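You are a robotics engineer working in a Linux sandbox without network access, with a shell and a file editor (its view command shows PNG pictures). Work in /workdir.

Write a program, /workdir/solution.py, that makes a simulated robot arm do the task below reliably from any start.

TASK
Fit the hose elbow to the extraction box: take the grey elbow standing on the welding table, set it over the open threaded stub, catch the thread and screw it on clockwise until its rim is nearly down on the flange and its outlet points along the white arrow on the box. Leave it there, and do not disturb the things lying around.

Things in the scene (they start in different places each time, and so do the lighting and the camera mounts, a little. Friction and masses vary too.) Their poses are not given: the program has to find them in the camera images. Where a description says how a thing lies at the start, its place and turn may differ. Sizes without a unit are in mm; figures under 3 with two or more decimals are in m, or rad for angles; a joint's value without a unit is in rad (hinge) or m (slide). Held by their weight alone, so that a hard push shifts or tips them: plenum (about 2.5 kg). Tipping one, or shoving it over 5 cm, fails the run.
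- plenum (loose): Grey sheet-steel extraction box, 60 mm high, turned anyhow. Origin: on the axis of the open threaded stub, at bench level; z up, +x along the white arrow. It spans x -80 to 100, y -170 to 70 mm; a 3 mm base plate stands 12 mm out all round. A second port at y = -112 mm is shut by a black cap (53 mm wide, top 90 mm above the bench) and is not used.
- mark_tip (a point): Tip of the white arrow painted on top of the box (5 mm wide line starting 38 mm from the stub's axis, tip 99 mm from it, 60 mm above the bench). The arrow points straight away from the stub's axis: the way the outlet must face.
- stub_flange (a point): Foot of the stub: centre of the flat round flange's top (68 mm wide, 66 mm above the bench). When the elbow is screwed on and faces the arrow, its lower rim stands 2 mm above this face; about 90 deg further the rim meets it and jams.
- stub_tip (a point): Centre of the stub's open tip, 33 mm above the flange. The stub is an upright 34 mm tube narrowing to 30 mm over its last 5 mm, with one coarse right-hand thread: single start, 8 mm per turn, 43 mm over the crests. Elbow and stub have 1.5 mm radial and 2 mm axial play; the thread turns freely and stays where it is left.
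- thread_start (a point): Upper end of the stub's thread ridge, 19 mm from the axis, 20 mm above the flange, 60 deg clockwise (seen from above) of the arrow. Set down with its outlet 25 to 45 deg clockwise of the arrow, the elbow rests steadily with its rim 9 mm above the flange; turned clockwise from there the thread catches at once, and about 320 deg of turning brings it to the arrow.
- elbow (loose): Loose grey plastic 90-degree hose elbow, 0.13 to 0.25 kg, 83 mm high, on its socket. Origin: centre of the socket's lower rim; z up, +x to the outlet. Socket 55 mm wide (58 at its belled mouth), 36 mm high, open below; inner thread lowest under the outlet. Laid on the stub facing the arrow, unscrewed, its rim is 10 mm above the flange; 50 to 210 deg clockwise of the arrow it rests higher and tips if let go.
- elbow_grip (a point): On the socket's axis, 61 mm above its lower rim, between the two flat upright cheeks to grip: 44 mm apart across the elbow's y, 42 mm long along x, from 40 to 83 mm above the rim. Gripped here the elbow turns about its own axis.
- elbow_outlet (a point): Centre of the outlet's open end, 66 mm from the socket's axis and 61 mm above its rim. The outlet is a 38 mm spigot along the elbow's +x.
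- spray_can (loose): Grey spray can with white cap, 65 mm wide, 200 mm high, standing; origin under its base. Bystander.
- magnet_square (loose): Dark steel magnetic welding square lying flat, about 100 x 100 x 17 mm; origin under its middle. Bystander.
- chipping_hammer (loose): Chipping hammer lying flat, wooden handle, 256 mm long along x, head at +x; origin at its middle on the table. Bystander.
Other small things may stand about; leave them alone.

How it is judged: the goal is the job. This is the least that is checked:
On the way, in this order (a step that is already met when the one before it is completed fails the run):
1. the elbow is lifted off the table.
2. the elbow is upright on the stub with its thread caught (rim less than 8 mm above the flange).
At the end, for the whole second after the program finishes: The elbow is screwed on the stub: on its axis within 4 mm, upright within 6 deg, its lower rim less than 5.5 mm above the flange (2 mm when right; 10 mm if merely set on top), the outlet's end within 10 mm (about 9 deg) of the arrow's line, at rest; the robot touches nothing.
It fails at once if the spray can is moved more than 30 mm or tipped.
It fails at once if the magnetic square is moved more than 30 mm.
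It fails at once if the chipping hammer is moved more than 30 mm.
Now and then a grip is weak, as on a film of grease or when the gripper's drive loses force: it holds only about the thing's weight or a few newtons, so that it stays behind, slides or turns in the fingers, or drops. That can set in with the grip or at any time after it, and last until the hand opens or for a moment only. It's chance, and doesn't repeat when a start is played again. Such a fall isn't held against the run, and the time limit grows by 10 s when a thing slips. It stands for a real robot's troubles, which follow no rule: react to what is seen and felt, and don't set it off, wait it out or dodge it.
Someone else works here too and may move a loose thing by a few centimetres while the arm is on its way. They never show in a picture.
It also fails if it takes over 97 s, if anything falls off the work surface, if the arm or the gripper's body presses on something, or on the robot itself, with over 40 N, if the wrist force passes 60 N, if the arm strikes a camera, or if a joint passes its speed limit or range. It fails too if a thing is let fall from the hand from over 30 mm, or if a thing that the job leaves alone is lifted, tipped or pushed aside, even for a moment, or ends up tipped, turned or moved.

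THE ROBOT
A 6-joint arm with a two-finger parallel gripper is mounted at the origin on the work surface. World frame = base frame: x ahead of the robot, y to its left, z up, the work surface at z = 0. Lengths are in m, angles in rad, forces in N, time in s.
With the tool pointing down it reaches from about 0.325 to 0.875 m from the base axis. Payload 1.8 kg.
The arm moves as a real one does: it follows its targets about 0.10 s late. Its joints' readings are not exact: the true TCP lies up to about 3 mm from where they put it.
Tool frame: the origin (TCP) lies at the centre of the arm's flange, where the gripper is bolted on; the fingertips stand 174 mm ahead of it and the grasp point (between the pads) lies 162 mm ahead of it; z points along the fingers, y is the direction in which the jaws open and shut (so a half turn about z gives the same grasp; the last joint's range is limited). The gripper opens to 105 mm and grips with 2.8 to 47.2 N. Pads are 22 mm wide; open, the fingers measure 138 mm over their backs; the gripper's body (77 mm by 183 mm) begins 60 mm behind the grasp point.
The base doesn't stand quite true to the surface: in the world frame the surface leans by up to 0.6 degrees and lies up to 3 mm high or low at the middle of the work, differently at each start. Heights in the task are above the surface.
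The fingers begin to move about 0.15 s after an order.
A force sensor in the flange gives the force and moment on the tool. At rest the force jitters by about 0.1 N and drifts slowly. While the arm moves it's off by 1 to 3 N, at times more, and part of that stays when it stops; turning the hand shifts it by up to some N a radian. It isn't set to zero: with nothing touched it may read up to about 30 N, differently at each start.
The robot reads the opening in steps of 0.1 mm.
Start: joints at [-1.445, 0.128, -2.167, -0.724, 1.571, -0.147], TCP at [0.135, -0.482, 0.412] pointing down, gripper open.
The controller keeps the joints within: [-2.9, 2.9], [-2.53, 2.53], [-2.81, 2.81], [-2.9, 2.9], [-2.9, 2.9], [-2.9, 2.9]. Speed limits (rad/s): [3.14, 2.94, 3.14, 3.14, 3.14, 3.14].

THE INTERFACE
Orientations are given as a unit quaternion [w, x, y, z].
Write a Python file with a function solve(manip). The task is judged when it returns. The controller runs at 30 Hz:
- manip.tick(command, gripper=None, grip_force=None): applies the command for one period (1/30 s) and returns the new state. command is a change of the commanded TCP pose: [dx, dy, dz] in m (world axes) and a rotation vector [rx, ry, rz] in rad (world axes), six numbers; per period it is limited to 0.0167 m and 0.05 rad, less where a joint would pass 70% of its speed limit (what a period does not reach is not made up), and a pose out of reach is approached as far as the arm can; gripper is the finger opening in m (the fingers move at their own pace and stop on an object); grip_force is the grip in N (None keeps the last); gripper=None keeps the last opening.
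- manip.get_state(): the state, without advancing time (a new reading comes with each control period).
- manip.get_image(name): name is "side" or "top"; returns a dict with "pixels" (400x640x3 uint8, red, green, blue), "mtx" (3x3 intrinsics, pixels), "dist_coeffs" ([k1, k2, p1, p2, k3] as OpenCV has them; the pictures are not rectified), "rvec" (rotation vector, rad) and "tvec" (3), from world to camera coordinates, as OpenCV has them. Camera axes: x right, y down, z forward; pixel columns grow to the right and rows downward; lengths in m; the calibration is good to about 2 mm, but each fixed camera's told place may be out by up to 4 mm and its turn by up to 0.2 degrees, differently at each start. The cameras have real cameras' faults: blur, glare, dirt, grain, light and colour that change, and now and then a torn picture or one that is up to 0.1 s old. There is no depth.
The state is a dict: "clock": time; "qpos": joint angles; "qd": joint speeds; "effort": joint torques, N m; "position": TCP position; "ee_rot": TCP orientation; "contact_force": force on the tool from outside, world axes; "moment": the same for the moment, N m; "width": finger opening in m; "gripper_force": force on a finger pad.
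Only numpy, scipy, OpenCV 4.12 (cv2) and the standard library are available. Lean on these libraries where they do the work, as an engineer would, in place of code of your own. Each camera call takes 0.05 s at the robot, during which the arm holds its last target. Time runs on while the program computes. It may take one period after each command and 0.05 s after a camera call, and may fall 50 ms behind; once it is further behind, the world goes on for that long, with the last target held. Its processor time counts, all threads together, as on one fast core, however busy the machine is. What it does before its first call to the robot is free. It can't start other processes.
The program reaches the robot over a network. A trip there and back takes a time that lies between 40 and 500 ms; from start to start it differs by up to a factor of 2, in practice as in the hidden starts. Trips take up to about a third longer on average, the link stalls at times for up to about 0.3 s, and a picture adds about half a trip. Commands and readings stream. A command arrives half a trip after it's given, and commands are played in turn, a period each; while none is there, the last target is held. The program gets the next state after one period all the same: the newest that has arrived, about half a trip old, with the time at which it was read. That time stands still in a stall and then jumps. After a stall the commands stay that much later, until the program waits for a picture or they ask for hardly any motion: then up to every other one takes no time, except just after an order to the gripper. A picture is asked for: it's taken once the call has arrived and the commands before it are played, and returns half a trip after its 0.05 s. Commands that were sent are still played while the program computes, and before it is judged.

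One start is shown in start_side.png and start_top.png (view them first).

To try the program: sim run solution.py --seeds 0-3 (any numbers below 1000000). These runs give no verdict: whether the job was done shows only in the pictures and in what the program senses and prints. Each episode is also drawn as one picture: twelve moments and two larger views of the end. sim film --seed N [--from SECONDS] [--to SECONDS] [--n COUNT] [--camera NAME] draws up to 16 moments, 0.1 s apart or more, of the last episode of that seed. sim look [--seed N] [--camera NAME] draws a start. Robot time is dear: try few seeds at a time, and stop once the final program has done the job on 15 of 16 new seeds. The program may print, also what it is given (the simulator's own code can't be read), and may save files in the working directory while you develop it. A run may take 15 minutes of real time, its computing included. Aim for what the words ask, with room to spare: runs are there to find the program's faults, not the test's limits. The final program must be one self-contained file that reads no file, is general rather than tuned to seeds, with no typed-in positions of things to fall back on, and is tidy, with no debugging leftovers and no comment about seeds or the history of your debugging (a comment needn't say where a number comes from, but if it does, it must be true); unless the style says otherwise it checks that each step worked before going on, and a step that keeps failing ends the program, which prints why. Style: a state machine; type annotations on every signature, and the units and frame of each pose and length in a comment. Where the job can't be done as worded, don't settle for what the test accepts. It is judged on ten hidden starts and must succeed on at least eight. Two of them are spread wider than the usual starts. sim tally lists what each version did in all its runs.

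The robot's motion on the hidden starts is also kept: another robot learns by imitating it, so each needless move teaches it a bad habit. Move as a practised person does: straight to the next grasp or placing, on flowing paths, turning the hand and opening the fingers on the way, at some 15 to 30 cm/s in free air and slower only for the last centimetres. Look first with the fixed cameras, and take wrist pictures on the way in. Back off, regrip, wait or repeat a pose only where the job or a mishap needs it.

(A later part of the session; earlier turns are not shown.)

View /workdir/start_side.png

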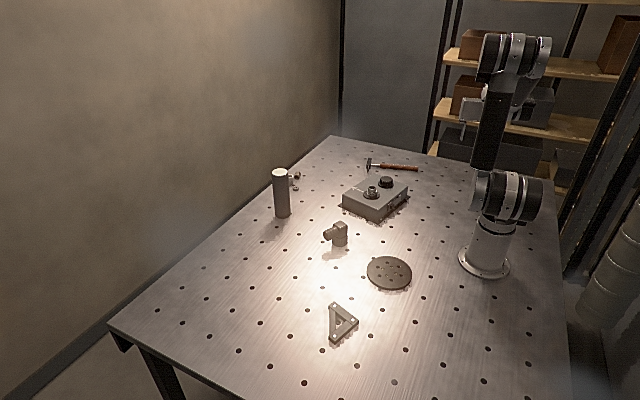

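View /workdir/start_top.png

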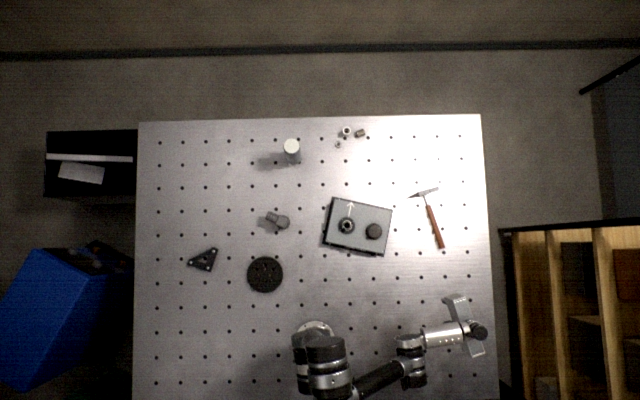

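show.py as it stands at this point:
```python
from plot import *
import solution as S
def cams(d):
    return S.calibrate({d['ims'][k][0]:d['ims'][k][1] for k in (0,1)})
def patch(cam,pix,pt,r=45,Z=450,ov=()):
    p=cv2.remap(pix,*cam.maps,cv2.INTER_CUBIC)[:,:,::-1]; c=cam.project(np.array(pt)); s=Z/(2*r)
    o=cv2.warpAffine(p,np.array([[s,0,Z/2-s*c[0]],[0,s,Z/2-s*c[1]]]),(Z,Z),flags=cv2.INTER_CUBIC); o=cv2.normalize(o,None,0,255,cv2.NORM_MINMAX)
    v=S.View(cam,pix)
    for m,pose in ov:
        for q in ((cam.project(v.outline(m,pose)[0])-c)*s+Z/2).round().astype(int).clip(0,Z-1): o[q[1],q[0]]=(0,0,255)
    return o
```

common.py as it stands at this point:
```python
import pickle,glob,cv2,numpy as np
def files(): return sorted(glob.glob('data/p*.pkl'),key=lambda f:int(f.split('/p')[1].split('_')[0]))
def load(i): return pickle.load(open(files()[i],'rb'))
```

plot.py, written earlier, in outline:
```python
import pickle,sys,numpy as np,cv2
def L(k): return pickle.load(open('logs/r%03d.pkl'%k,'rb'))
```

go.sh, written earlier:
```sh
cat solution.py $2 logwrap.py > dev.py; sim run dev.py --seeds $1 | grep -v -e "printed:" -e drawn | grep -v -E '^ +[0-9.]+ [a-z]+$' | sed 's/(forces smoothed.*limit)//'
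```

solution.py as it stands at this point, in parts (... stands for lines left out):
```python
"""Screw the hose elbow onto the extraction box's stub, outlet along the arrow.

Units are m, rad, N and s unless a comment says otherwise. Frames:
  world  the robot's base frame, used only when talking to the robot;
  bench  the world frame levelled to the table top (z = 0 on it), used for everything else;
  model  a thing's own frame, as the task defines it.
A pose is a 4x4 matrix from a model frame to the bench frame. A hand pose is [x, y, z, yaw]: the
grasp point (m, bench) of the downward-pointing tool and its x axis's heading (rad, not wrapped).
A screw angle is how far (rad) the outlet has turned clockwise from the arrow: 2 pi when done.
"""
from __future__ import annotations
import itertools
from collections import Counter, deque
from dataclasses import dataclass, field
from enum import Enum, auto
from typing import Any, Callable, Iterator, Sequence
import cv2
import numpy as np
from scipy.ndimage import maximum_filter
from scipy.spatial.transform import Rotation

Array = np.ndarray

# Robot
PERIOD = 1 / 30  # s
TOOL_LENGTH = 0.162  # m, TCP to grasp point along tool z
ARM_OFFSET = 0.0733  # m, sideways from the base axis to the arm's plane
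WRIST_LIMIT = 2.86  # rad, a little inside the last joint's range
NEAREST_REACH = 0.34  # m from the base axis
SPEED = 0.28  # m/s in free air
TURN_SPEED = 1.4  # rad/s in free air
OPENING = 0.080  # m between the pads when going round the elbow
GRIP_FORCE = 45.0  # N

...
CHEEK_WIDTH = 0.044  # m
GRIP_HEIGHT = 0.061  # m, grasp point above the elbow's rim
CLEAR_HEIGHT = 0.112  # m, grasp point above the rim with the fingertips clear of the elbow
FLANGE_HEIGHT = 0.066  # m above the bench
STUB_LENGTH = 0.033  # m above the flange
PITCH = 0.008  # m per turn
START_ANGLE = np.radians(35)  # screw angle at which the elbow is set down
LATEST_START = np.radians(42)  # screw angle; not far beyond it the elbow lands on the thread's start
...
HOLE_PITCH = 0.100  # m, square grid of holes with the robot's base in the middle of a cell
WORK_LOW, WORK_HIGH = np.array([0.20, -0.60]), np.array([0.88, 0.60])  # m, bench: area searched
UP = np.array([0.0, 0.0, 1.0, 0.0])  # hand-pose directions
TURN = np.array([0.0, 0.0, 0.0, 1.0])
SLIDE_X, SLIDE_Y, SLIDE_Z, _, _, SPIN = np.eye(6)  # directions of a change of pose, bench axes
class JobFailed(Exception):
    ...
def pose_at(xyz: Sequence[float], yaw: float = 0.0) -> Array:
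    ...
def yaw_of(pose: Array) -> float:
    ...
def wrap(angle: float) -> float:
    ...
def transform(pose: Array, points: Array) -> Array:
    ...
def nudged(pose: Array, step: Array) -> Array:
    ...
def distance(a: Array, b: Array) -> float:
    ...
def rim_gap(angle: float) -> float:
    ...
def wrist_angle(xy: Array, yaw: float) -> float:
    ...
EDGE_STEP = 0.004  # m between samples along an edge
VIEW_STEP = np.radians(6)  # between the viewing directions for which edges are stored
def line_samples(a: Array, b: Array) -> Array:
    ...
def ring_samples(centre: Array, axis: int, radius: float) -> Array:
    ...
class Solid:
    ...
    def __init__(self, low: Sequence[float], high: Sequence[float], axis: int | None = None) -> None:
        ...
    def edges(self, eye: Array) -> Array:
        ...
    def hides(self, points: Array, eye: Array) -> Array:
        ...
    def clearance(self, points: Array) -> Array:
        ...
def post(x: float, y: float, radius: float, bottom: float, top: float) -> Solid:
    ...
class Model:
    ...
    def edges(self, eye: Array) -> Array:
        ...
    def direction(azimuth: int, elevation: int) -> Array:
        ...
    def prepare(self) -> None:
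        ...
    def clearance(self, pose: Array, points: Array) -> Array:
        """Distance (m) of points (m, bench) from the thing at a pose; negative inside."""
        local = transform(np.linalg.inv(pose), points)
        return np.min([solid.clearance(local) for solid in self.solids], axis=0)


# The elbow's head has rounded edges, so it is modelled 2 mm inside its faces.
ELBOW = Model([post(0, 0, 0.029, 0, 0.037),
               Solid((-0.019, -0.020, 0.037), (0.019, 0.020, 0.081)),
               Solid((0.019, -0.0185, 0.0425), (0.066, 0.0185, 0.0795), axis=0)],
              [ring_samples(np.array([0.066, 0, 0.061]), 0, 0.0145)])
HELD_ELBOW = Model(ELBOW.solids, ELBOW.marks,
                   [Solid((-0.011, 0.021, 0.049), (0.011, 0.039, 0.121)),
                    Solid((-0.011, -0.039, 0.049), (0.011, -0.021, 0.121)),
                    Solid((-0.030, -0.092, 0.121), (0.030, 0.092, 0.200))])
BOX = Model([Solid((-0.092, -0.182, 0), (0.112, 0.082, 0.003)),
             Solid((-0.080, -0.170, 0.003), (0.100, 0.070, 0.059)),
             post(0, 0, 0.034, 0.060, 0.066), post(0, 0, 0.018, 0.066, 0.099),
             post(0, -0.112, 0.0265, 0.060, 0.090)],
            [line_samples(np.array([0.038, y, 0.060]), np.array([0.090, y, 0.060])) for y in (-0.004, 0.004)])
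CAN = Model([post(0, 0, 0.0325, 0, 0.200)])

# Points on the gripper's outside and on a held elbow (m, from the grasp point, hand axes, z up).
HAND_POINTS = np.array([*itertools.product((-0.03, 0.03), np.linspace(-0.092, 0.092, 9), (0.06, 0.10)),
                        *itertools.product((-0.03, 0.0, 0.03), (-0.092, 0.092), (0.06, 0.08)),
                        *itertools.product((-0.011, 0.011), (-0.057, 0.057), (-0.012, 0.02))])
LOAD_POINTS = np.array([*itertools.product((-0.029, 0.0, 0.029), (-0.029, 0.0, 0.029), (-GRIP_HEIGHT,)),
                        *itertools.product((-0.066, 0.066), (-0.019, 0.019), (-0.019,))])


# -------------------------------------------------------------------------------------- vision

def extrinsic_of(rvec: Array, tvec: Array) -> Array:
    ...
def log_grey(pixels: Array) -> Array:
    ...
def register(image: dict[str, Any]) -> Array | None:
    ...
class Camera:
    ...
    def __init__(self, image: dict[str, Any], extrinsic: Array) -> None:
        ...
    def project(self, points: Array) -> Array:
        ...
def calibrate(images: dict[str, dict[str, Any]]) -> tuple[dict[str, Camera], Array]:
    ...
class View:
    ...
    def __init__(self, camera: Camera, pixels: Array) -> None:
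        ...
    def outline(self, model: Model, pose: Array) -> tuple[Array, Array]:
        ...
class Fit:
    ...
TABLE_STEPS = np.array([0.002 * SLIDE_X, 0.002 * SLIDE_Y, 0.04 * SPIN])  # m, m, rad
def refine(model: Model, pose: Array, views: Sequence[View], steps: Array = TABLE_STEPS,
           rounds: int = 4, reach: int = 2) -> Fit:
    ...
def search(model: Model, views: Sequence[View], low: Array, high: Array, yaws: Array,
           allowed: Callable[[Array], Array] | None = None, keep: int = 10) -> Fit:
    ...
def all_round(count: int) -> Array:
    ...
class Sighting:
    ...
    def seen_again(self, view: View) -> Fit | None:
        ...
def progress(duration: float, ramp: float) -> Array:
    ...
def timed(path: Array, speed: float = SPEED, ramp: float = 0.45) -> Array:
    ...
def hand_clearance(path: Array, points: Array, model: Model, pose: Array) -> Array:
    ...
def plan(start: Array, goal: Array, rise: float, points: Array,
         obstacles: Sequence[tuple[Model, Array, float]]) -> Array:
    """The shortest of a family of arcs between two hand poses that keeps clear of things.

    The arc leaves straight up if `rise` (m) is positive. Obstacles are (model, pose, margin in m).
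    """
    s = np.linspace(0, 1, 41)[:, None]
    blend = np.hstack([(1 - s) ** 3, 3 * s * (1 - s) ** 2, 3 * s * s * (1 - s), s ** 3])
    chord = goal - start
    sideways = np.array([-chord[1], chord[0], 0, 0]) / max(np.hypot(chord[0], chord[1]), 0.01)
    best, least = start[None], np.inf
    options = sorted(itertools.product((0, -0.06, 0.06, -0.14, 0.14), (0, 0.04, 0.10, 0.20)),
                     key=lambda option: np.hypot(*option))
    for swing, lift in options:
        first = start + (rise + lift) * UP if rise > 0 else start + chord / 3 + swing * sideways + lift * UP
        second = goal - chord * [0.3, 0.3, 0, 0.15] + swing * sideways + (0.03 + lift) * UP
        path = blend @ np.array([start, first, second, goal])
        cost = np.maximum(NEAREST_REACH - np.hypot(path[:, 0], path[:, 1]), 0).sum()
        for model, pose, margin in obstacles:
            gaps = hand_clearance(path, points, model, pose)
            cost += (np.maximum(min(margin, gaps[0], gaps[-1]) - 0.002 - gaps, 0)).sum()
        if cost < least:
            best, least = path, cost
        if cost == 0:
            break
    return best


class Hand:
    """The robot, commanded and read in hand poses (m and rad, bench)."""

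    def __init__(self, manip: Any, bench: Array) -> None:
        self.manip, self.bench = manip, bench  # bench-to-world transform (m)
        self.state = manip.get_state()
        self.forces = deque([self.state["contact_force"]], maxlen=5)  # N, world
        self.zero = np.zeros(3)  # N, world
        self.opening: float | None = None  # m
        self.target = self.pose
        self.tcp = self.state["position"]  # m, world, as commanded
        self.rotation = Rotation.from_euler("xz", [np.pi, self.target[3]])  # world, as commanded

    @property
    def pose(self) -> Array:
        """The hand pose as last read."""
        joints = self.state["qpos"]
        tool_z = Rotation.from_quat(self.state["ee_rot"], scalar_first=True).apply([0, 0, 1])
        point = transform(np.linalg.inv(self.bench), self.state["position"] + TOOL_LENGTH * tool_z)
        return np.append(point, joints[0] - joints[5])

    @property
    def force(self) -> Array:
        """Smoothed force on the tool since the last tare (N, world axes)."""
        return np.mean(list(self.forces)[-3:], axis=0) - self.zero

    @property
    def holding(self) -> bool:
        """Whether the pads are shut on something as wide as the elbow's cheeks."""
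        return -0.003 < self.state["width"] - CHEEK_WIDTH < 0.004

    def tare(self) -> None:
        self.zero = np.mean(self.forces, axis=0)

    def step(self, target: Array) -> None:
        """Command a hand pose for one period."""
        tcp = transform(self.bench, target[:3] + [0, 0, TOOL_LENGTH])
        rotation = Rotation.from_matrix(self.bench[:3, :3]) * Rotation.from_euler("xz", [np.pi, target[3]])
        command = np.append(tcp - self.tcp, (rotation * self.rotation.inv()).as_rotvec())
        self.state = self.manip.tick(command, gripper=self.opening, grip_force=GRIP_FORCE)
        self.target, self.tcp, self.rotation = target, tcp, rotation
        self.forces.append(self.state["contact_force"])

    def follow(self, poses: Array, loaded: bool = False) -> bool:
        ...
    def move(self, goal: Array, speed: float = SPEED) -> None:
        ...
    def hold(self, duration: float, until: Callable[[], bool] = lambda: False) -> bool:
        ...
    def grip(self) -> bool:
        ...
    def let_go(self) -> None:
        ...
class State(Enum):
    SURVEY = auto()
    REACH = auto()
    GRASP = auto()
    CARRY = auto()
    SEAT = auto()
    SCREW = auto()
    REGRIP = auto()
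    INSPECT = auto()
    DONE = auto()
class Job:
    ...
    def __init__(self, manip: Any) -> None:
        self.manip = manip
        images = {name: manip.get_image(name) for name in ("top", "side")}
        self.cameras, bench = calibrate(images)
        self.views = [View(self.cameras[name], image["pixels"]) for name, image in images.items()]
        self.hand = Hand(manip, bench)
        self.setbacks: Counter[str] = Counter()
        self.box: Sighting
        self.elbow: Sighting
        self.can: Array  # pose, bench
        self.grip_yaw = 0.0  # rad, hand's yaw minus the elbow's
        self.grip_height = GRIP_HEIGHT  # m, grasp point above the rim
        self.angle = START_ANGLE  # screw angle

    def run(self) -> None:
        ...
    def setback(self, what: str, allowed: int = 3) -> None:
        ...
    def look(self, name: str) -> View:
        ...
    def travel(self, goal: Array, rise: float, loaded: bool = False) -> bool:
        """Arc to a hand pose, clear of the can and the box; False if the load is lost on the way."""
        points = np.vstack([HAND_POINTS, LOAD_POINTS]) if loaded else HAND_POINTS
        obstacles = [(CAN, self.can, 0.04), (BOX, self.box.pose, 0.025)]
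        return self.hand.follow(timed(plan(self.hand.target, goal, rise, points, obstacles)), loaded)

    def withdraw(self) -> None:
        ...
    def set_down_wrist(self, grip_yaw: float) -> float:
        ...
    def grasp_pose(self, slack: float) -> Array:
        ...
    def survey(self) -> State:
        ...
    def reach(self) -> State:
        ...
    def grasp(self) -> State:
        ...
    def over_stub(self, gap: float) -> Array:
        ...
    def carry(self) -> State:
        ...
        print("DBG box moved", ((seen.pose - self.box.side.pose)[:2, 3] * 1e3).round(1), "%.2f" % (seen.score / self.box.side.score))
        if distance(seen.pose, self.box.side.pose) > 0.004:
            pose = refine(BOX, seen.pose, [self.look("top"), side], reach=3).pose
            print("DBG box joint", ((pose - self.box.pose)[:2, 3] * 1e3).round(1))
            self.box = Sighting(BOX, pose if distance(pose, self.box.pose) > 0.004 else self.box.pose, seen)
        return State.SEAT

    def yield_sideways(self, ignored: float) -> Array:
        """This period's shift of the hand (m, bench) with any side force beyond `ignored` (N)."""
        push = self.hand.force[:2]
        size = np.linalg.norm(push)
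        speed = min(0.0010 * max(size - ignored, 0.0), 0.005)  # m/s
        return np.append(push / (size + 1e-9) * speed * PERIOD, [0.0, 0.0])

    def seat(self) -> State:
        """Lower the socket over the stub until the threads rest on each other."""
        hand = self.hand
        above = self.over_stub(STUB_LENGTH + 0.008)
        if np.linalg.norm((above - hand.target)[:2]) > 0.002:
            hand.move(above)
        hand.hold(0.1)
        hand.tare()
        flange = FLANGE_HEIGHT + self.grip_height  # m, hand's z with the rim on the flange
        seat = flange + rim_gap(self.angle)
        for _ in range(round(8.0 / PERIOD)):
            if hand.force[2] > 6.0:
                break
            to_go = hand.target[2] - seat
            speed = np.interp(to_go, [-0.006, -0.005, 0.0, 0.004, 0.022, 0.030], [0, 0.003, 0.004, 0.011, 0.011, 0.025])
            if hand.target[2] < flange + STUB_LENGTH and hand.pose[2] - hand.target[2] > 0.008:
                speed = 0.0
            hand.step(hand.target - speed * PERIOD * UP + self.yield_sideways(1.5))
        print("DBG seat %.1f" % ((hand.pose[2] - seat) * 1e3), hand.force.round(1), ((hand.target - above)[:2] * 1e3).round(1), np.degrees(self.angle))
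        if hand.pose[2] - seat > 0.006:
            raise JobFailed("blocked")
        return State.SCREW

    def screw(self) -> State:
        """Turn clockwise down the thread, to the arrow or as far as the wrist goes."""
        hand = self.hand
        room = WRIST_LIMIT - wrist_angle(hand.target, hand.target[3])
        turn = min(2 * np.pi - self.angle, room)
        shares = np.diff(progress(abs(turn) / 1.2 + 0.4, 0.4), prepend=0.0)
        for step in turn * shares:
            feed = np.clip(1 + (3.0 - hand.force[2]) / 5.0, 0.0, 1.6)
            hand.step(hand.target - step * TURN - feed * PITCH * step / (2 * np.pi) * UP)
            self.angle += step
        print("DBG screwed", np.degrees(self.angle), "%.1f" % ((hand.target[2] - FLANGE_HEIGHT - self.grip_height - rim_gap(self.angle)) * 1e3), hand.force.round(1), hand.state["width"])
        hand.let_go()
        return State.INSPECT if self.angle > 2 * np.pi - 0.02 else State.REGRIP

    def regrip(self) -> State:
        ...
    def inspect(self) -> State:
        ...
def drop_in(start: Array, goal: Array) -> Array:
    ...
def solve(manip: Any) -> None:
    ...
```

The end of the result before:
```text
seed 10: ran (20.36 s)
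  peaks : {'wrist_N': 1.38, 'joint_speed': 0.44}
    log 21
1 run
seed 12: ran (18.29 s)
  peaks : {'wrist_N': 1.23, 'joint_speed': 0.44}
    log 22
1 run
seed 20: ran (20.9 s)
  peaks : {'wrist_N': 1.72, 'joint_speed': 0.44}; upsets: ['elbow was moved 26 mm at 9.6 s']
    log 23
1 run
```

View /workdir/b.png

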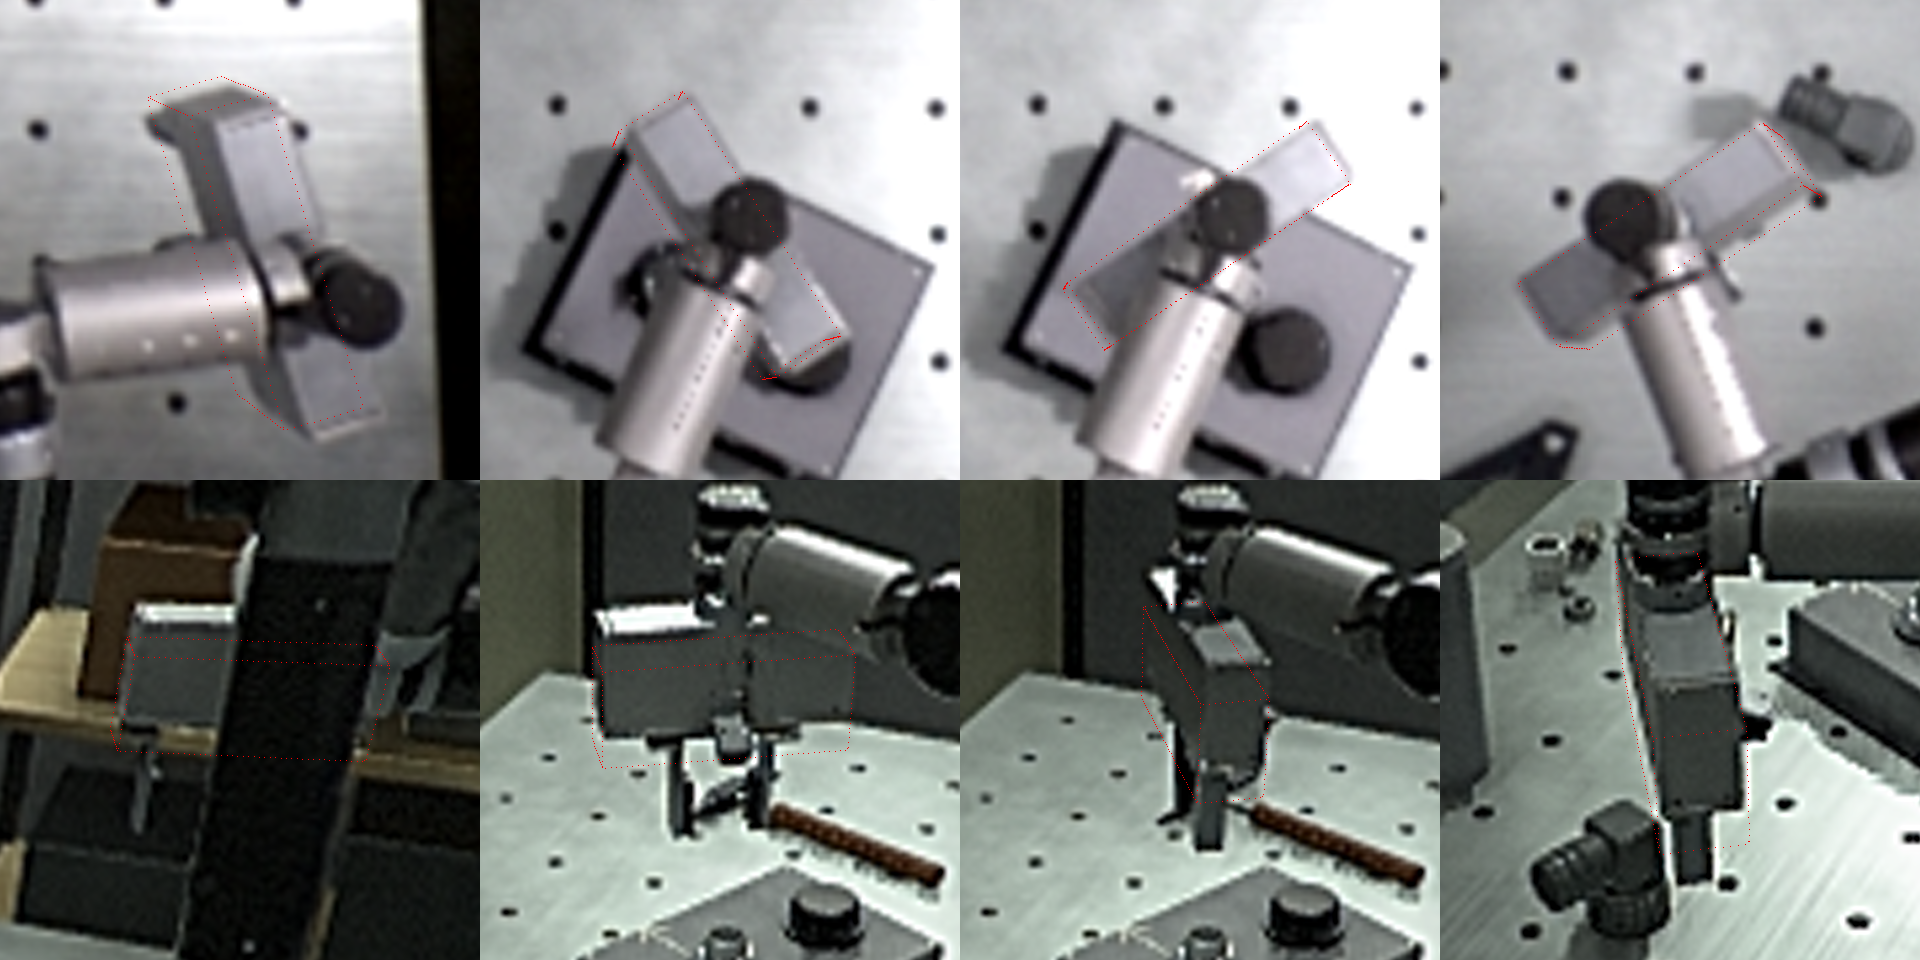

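```bash
cd /workdir; cat > t6.py <<'E'
from show import *
import common
from scipy.spatial.transform import Rotation as R
np.set_printoptions(precision=1,suppress=True,linewidth=200)
def gp(s,inv): return S.pose_at(S.transform(inv,s['position']+R.from_quat(s['ee_rot'],scalar_first=True).apply([0,0,.162])),s['qpos'][0]-s['qpos'][5])
X=[]
for k in (21,22,23):
    d=L(k); C,b=cams(d); inv=np.linalg.inv(b)
    for j in range(0,12,2): X.append((k,j//2,gp(d['ims'][j+1][3],inv),[S.View(C[n],im['pixels']) for n,im,_,_ in d['ims'][j:j+2]]))
def mk(p): return S.Model([S.Solid((-p[0],-p[1],p[2]),(p[0],p[1],p[3]))],[],[S.post(0,0,.035,.162,.26)])
st=np.eye(6)[:3]*.0015
def sc(p): m=mk(p); return np.mean([S.refine(m,g,V,st,2).score for k,j,g,V in X if j])
p=np.array([.022,.0915,.082,.160])
for it in range(2):
  for i in range(4):
    c=[p+np.eye(4)[i]*dd/1e3 for dd in range(-4,5)]; s=[sc(x) for x in c]; p=c[int(np.argmax(s))]
print(p*1e3,max(s)); m=mk(p)
for k,j,g,V in X:
    f=S.refine(m,g,V,st,4,3); t=S.refine(m,g,V[:1],st[:2],4,3); print(k,j,(f.pose-g)[:3,3]*1e3,round(f.score,2),'top',(t.pose-g)[:2,3]*1e3,round(t.score,2))
E=[];s0=L(21)['ims'][0][3]
for i in range(48):
    ims={n:im for n,im in common.load(i)['ims'][:2]}; C,b=S.calibrate(ims); g=gp(s0,np.linalg.inv(b)); V=[S.View(C[n],ims[n]['pixels']) for n in ims]
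    f=S.refine(m,g,V,st,4,3); E.append([*(f.pose-g)[:3,3]*1e3,f.score*10])
E=np.array(E); print(E.T, E.mean(0),E.std(0))
E
python3 t6.py
```

```text
[ 22.   91.5  78.  160. ] 0.8299520472685497
21 0 [-2.6 -2.1  0.2] 0.85 top [-2.1 -2.1] 1.05
21 1 [ 0.6 -3.9  0.9] 0.85 top [ 0.4 -4.1] 0.7
21 2 [ 0.4 -3.   0.9] 0.98 top [ 0.9 -3. ] 0.68
21 3 [ 1.7 -2.4  1.9] 1.12 top [ 1.5 -2.1] 0.89
21 4 [ 1.9 -2.4  2.3] 1.1 top [ 3.6 -1.1] 0.91
21 5 [ 0.4 -3.8  1.1] 0.86 top [ 0.  -3.9] 0.7
22 0 [-0.8 -2.8  2.1] 0.74 top [-1.3 -3.6] 1.03
22 1 [ 0.  -4.3  1.5] 0.88 top [-0.4 -4.7] 0.87
22 2 [-0.4 -2.1  2.6] 0.75 top [-0.2 -2.8] 0.74
22 3 [ 2.4 -3.2  1.7] 1.07 top [ 2.8 -3. ] 0.9
22 4 [ 1.1 -2.8  2.1] 0.82 top [-1.1 -3.6] 0.6
22 5 [ 0.  -3.9  0.9] 0.86 top [-0.4 -4.3] 0.9
23 0 [-1.5 -2.6  8.1] 0.45 top [-2.4 -5.1] 0.69
23 1 [-1.1 -3.   5.3] 0.62 top [-1.3 -3.9] 0.63
23 2 [ 0.4 -3.8  5.4] 0.65 top [-4.3  0.9] 0.5
23 3 [ 1.3 -2.1  3.2] 0.66 top [-0.7  2.6] 0.52
23 4 [ 2.4 -1.5  4.1] 0.64 top [ 2.4 -0.8] 0.41
23 5 [-1.5 -2.3  5.6] 0.64 top [-0.7 -2.6] 0.62
[[-0.4 -2.1 -1.7 -0.2 -2.6 -2.1 -2.6 -0.6 -5.1 -3.  -2.6  1.5 -0.8 -1.7  0.2 -0.2 -4.1 -0.8 -2.1 -1.3 -1.5 -1.3 -1.7  0.9 -0.2 -1.3 -1.9  0.2  0.4  0.6 -0.2  0.2  0.4 -2.1 -1.3 -0.8 -1.1 -0.8  0.6
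   0.2 -1.7 -0.4  0.  -0.9 -1.1 -2.6 -2.4 -1.1]
 [-0.4 -2.6  0.2  0.7 -2.4  0.4  1.1  0.9 -3.6 -0.9 -2.1 -8.4 -2.8 -0.6 -1.3 -0.8 -3.2  0.9 -2.6 -2.4 -2.4 -0.2 -2.6 -0.4  0.  -1.9 -1.3  0.4 -1.5 -1.5 -2.4 -1.7 -0.6 -1.7 -1.1 -0.4 -2.4 -1.3 -2.1
   0.4 -0.4 -2.8 -0.2 -1.1 -2.3 -2.1 -2.1 -1.5]
 [-0.2  1.5  2.4  7.1 -2.1  1.7  4.7  4.1  4.1 -0.6  0.4  1.9  2.1  4.7  4.5  1.7  2.4  6.  -1.1  0.2  8.1  4.3  2.4  5.2  3.9  1.7  3.6  3.   6.2  0.6  2.4  2.1  3.4  3.   1.9  3.2  1.7  5.8  1.7
   3.6  3.6  2.4  2.4  5.4  3.2  3.8  2.4 -0.2]
 [ 6.9  7.1  5.8  6.3  6.3  7.5  5.8  6.2  5.8  7.   8.5  3.4  7.4  5.3  6.3  7.1  7.8  7.2  3.8  7.4  4.5  6.8  5.3  5.2  8.4  7.5  5.8  6.3  4.1  5.5  9.6  3.6  6.6  7.   8.5  6.6  6.3  7.5  6.7
   6.3  7.8  6.2  7.2  6.6  5.4  7.   6.2  4.1]] [-1.1 -1.4  2.8  6.4] [1.3 1.6 2.1 1.3]
```

```bash
cd /workdir; python3 - <<'E'
s=open('solution.py').read()
def rep(a,b):
    global s
    assert s.count(a)==1,a
    s=s.replace(a,b)
def between(a,b,new):
    global s
    i=s.index(a); j=s.index(b,i); s=s[:i]+new+s[j:]
rep("WRIST_LIMIT = 2.86","BASE_JOINT_ERROR = -0.0055  # rad, true minus read; measured on pictures of the gripper\nWRIST_LIMIT = 2.86")
rep("  world  the robot's base frame, used only when talking to the robot;","  world  the robot's base frame, used only for what the robot and the cameras report;")
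rep("        self.manip, self.bench = manip, bench  # bench-to-world transform (m)","        self.manip = manip\n        self.bench = pose_at((0, 0, 0), -BASE_JOINT_ERROR) @ bench  # bench to world as the arm reads it (m)")
rep("Solid((-0.030, -0.092, 0.121), (0.030, 0.092, 0.200))","Solid((-0.022, -0.092, 0.139), (0.022, 0.092, 0.221))")
between("HAND_POINTS = ","LOAD_POINTS","""HAND_POINTS = np.array([*itertools.product((-0.023, 0.023), np.linspace(-0.092, 0.092, 9), (0.078, 0.11)),
                        *itertools.product((-0.055, 0.055), (-0.015, 0.015), (0.06,)),
                        *itertools.product((-0.011, 0.011), (-0.057, 0.057), (-0.012, 0.02, 0.06))])
""")
rep('''        self.forces = deque([self.state["contact_force"]], maxlen=5)  # N, world
        self.zero = np.zeros(3)  # N, world
''','''        self.readings = deque([np.zeros(6)], maxlen=8)  # force (N) and moment (N m), world axes
        self.zero = np.zeros(6)
''')
between("    @property\n    def force","    @property\n    def holding",'''    def wrench(self, count: int = 2) -> Array:
        """Force (N) and moment about the TCP (N m) since the tare, world axes, over `count` readings."""
        return np.mean(list(self.readings)[-count:], axis=0) - self.zero

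''')
rep("        self.zero = np.mean(self.forces, axis=0)",'        """Take the latest readings as no load."""\n        self.zero = np.mean(self.readings, axis=0)')
rep('self.forces.append(self.state["contact_force"])','self.readings.append(np.append(self.state["contact_force"], self.state["moment"]))')
between("    def yield_sideways","    def screw",'''    def press_down(self, expected: float, slow_from: float) -> bool:
        """Lower the hand until it meets resistance, slowly below `slow_from`; False if there is none.

        Both heights are of the grasp point (m, bench); it gives up 6 mm below `expected`.
        """
        hand, speed = self.hand, 0.0
        while hand.wrench()[2] < 7.0:
            z = hand.target[2]
            if z < expected - 0.006:
                return hand.hold(0.6, lambda: hand.wrench()[2] > 7.0)
            wanted = np.interp(z, [expected, expected + 0.004, slow_from, slow_from + 0.008],
                               [0.005, 0.012, 0.012, 0.030])
            if z < slow_from - 0.003 and hand.pose[2] - z > 0.008:  # the readings are falling behind
                wanted = 0.0015
            speed = min(wanted, speed + 0.15 * PERIOD)
            hand.step(hand.target - speed * PERIOD * UP)
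        return True

    def seat(self) -> State:
        """Lower the socket over the stub until the threads rest on each other."""
        hand = self.hand
        above = self.over_stub(STUB_LENGTH + 0.010)
        if np.linalg.norm((above - hand.target)[:2]) > 0.002:
            hand.move(above)
            hand.hold(0.5)
        hand.tare()
        flange = FLANGE_HEIGHT + self.grip_height  # m, grasp point's height with the rim on the flange
        seated = flange + rim_gap(self.angle)
        for _ in range(5):
            if not self.press_down(seated, flange + STUB_LENGTH):
                break
            print("DBG seat %.1f" % ((hand.pose[2] - seated) * 1e3), hand.wrench().round(1), np.degrees(self.angle).round())
            if hand.pose[2] < seated + 0.005:
                return State.SCREW
            if hand.hold(0.7, lambda: hand.wrench()[2] < 5.0):  # the taper has led it in
                continue
            # It stands on the stub's tip, and touches on the side to which the stub lies.
            fx, fy, fz, mx, my, _ = hand.wrench(8)
            depth = hand.pose[2] + TOOL_LENGTH - FLANGE_HEIGHT - STUB_LENGTH  # m, TCP to the tip
            touch = np.array([-depth * fx - my, mx - depth * fy]) / fz  # m from the tool's axis, bench
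            print("DBG blocked", (touch * 1e3).round(1), hand.wrench(8).round(1))
            shift = 0.003 * touch / np.linalg.norm(touch)
            hand.move(np.array([*(hand.target[:2] + shift), hand.pose[2] + 0.003, hand.target[3]]))
            hand.hold(0.7, lambda: hand.wrench()[2] < 3.0)
        raise JobFailed("blocked")

''')
s=s.replace("hand.force[2]","hand.wrench()[2]").replace("hand.force.round","hand.wrench().round")
open('solution.py','w').write(s)
E
bash go.sh 4-11
```

```text
seed 4: ran (27.13 s, 0.72 s of it while the program computed)
  peaks : {'wrist_N': 22.14, 'joint_speed': 0.54}
    0.0 DBG [ 557.3 -194.5] -34 1.10; [779.8 125. ] 0 0.91; [533.8 190.8] 107 0.53;
    4.8 DBG moved [-3.  -0.5] -2.0 0.65 0.60
    7.1 DBG width 0.043808 0.061301165529548084
    10.1 DBG box moved [ 0.8 -0.5] 0.84
    12.3 DBG seat 18.2 [ 2.2 -4.4  7.2 -1.4 -0.5  0. ] 35.0
    13.8 DBG seat 3.2 [-2.6 -1.1  9.1 -0.7  0.5 -0. ] 35.0
    18.6 DBG screwed 336.23007949550833 2.1 [-3.4 -2.4  0.1 -1.1 -0.8  0.3] 0.043808
    22.4 DBG regrip [-1.9 -5.4  1.7 -0.2 -0.1  0. ] 0.043808
    23.1 DBG screwed 360.00000000000006 2.0 [-4.  -6.8  6.6 -0.3 -0.   0. ] 0.043808
    24.7 DBG final box [-1.8 -1.5] 0.0 rim -11.1 yaw 3.0 score 0.50
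    log 27
seed 5: ran (28.71 s, 0.73 s of it while the program computed)
  peaks : {'wrist_N': 24.57, 'joint_speed': 0.54}
    0.0 DBG [464.5 -36.5] -17 1.21; [726.  176.8] 0 1.12; [390.5 281. ] 69 0.78;
    5.1 DBG moved [ 0.  -0.2] -0.3 0.78 0.82
    7.4 DBG width 0.043808 0.061385798941065356
    11.1 DBG box moved [ 0.  -0.3] 0.89
    15.2 DBG seat 0.5 [-1.4  0.3  8.4  0.   0.5 -0.2] 35.0
    20.0 DBG screwed 340.248299923506 -1.8 [ 2.1  4.5  3.5  0.3  0.  -1.1] 0.043808
    23.8 DBG regrip [-5.6  2.4  1.6 -0.1  0.3 -0.2] 0.043808
    24.5 DBG screwed 360.0 -2.0 [-5.5  2.7  0.4 -0.   0.3 -0.2] 0.043808
    26.1 DBG final box [1. 0.] -0.3 rim 2.4 yaw -0.4 score 0.59
    log 26
seed 6: ran (23.51 s, 0.74 s of it while the program computed)
  peaks : {'wrist_N': 19.47, 'joint_speed': 0.58}
    0.0 DBG [ 573.5 -196.2] -11 1.10; [799.  85.] -1 0.90; [660.8 260.8] -172 0.66;
    5.3 DBG moved [ 1. -5.] -4.0 0.53 0.63
    7.5 DBG width 0.043808 0.06140484531136361
    9.9 DBG box moved [-0.2  0. ] 0.95
    14.3 DBG seat -0.5 [-0.4  0.4  7.4  0.2  0.3  0. ] 35.0
    19.4 DBG screwed 359.10263385210476 -1.5 [ 5.7  3.1  2.8  0.2 -0.1  0. ] 0.043808
    21.0 DBG final box [2.2 0. ] 0.3 rim 2.0 yaw 0.4 score 0.48
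    log 24
seed 7: ran (27.08 s, 0.72 s of it while the program computed)
  peaks : {'wrist_N': 19.62, 'joint_speed': 0.57}
    0.0 DBG [567.  -76.2] -22 1.20; [727.8  99.8] 15 0.96; [499.3 383.5] 109 0.71;
    5.1 DBG moved [0. 0.] 0.0 0.80 0.75
    7.0 DBG width 0.043808 0.06147438944932142
    10.1 DBG box moved [ 0.  -0.5] 0.89
    14.1 DBG seat -0.1 [-2.8  0.7  8.2  0.1  0.7 -0. ] 35.0
    18.9 DBG screwed 336.8809189442349 -1.3 [ 3.4 -0.2  4.7 -0.   0.  -0.1] 0.043808
    22.7 DBG regrip [ 1.6  6.1  1.7  0.2 -0.1 -0.3] 0.043808
    23.5 DBG screwed 360.0000000000001 -1.3 [ 1.9  6.1  5.6  0.2 -0.1 -0.3] 0.043808
    25.1 DBG final box [1.8 0. ] -0.9 rim 2.0 yaw 2.1 score 0.75
    log 25
seed 8: ran (26.89 s, 0.71 s of it while the program computed)
  peaks : {'wrist_N': 19.81, 'joint_speed': 0.49}; upsets: ['elbow was moved 16 mm at 4.8 s']
    0.0 DBG [560.8 -74.2] 23 1.14; [759.3 151.3] -15 1.16; [484.  204.5] -59 0.63;
    4.9 DBG moved [ 8.5 11.5] -12.6 0.81 0.81
    7.2 DBG width 0.04736 0.06236124837292485
    9.1 DBG box moved [ 0.  -0.3] 0.90
    13.5 DBG seat 0.1 [-1.6  0.3  7.6  0.   0.4 -0. ] 35.0
    16.3 DBG screwed 202.29215435804537 -1.4 [-11.3  10.3   1.   -0.1   0.1   0.3] 0.047212
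    20.2 DBG regrip [ 1.1  0.9  2.1 -0.   0.   0. ] 0.047212
    22.9 DBG screwed 360.00000000000034 -1.1 [-10.9   8.3   3.2  -0.1  -0.3   0.3] 0.047212
    24.5 DBG final box [1.  0.8] 0.0 rim 2.8 yaw 8.2 score 0.60
    log 29
seed 9: ran (23.42 s, 0.75 s of it while the program computed)
  peaks : {'wrist_N': 19.64, 'joint_speed': 0.34}; upsets: ['elbow was moved 22 mm at 5.2 s']
    0.0 DBG [ 514.3 -265.7] 22 1.10; [732.  132.8] 9 0.76; [583.8 302.5] 176 0.64;
    5.5 DBG moved [-19.5 -10.2] -0.3 0.86 0.80
    7.8 DBG width 0.043955999999999995 0.061884218490896446
    10.9 DBG box moved [ 0.2 -0.2] 0.96
    13.1 DBG seat 20.2 [ 6.1 -1.7  7.5 -0.3 -1.4  0. ] 35.0
    14.4 DBG seat 6.1 [ 1.2  0.3  7.9  0.2 -0.2  0. ] 35.0
    15.1 DBG blocked [1.1 2.2] [-3.4  1.9 21.3  0.4  0.7 -0. ]
    16.3 DBG seat 6.0 [ 3.2 -2.3  8.2 -0.4 -0.7  0. ] 35.0
    17.0 DBG blocked [6.2 4.6] [ 3.2 -2.3  8.  -0.4 -0.7  0. ]
    18.1 DBG seat 5.9 [ 4.8 -3.3 13.6 -0.7 -1.2  0. ] 35.0
    18.8 DBG blocked [14.2 -2.6] [ 4.7 -3.2 13.5 -0.7 -1.2  0. ]
    19.9 DBG seat 6.1 [ 0.1 -2.2  7.4 -0.4  0.1  0. ] 35.0
    20.6 DBG blocked [-6.   3.5] [-0.1 -2.2  7.6 -0.4  0.1  0. ]
    21.8 stopped: blocked
    log 28
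seed 10: ran (27.42 s, 0.71 s of it while the program computed)
  peaks : {'wrist_N': 17.91, 'joint_speed': 0.5}
    0.0 DBG [ 554.  -127.2] -28 1.27; [735.3 119. ] -3 1.00; [482.3 133.8] 93 0.77;
    4.6 DBG moved [0. 0.] 0.0 0.82 0.83
    6.8 DBG width 0.043808 0.061178305429277
    10.0 DBG box moved [0. 0.] 0.90
    14.1 DBG seat 0.9 [-1.2  0.8  7.7  0.2  0.3  0. ] 35.0
    18.8 DBG screwed 335.9031714500629 -0.4 [-1.9  3.8  3.5  0.7  0.2 -0.7] 0.043808
    22.6 DBG regrip [-3.6 -2.2  1.7 -0.1  0.6 -1.1] 0.043808
    23.4 DBG screwed 360.0000000000001 -0.4 [-4.1 -1.4  6.9  0.   0.6 -1.2] 0.043808
    25.0 DBG final box [0.  0.3] 0.0 rim 1.6 yaw 0.9 score 0.67
    log 30
seed 11: ran (27.86 s, 0.73 s of it while the program computed)
  peaks : {'wrist_N': 17.37, 'joint_speed': 0.55}
    0.0 DBG [ 459.5 -230.2] -38 0.52; [747.8  88. ] 7 0.39; [487.3 203.3] 36 0.50;
    4.8 DBG moved [ 1.3 -2. ] 2.3 0.80 0.87
    6.9 DBG width 0.043808 0.06150942068657487
    10.7 DBG box moved [0.2 0.3] 0.83
    14.6 DBG seat -0.1 [-5.6  2.6  8.4  0.6  1.1 -0.1] 35.0
    19.5 DBG screwed 340.39907516707075 -1.6 [-5.  -1.9  4.2 -0.1  0.2 -0.2] 0.043808
    23.2 DBG regrip [-0.1 -5.   2.6  0.1  0.2  0. ] 0.043808
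    23.9 DBG screwed 360.0 -1.7 [-1.4 -4.6  4.6  0.1  0.4  0. ] 0.043808
    25.5 DBG final box [ 2.  -1.3] 0.3 rim 1.6 yaw 1.7 score 0.43
    log 31
8 run
```

```bash
cd /workdir; cat > dips.py <<'E'
from plot import *
import sys
for k in range(int(sys.argv[1]),int(sys.argv[2])+1):
    d=L(k); T=d['ticks']; out=[]; on=False
    for c,g,s in T:
        if g!=0: on=False
        elif s['gripper_force']>40: on=True
        if on and s['gripper_force']<38: out.append('%.2f:%.0fN/%.1f/z%.0f'%(s['clock'],s['gripper_force'],s['width']*1e3,s['position'][2]*1e3))
    if out: print(k,len(out),*out[:14])
E
python3 dips.py 4 31; python3 plot.py 28 7.3 15.5
python3 - <<'E'
from show import *
from scipy.spatial.transform import Rotation as R
T2=[]
for k,by in ((27,-34),(28,22),(29,23),(30,-28)):
    d=L(k); C,b=cams(d); inv=np.linalg.inv(S.pose_at((0,0,0),.0055)@b)
    im=[x for x in d['ims'] if x[0]=='side'][2]; s=d['ticks'][im[2]+2][2]
    rim=S.transform(inv,s['position']+R.from_quat(s['ee_rot'],scalar_first=True).apply([0,0,.223])); p=S.pose_at(rim,np.radians(by-35))
    T2.append(patch(C['side'],im[1]['pixels'],rim+[0,0,.04],r=32,Z=450,ov=[(S.HELD_ELBOW,p)]))
cv2.imwrite('b.png',np.hstack(T2))
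E
```

View /workdir/a.png

View /workdir/b.png

```text
6 3 11.84:34N/43.8/z319 11.87:17N/44.0/z319 11.89:13N/44.0/z319
18 3 8.65:26N/44.0/z377 8.68:16N/44.0/z376 8.72:14N/44.0/z375
26 18 16.04:34N/43.8/z296 16.09:18N/44.0/z295 16.11:17N/44.0/z295 16.13:16N/44.0/z295 16.19:16N/44.0/z295 16.22:16N/44.0/z295 16.25:16N/44.0/z295 16.28:16N/44.0/z295 16.32:16N/44.0/z295 16.35:16N/44.0/z294 16.39:16N/44.0/z294 16.43:16N/44.0/z294 16.46:16N/44.0/z294 16.48:16N/44.0/z294
27 2 9.05:26N/43.8/z344 9.08:17N/44.0/z345
28 2 8.81:22N/44.0/z295 8.83:16N/44.0/z298
```

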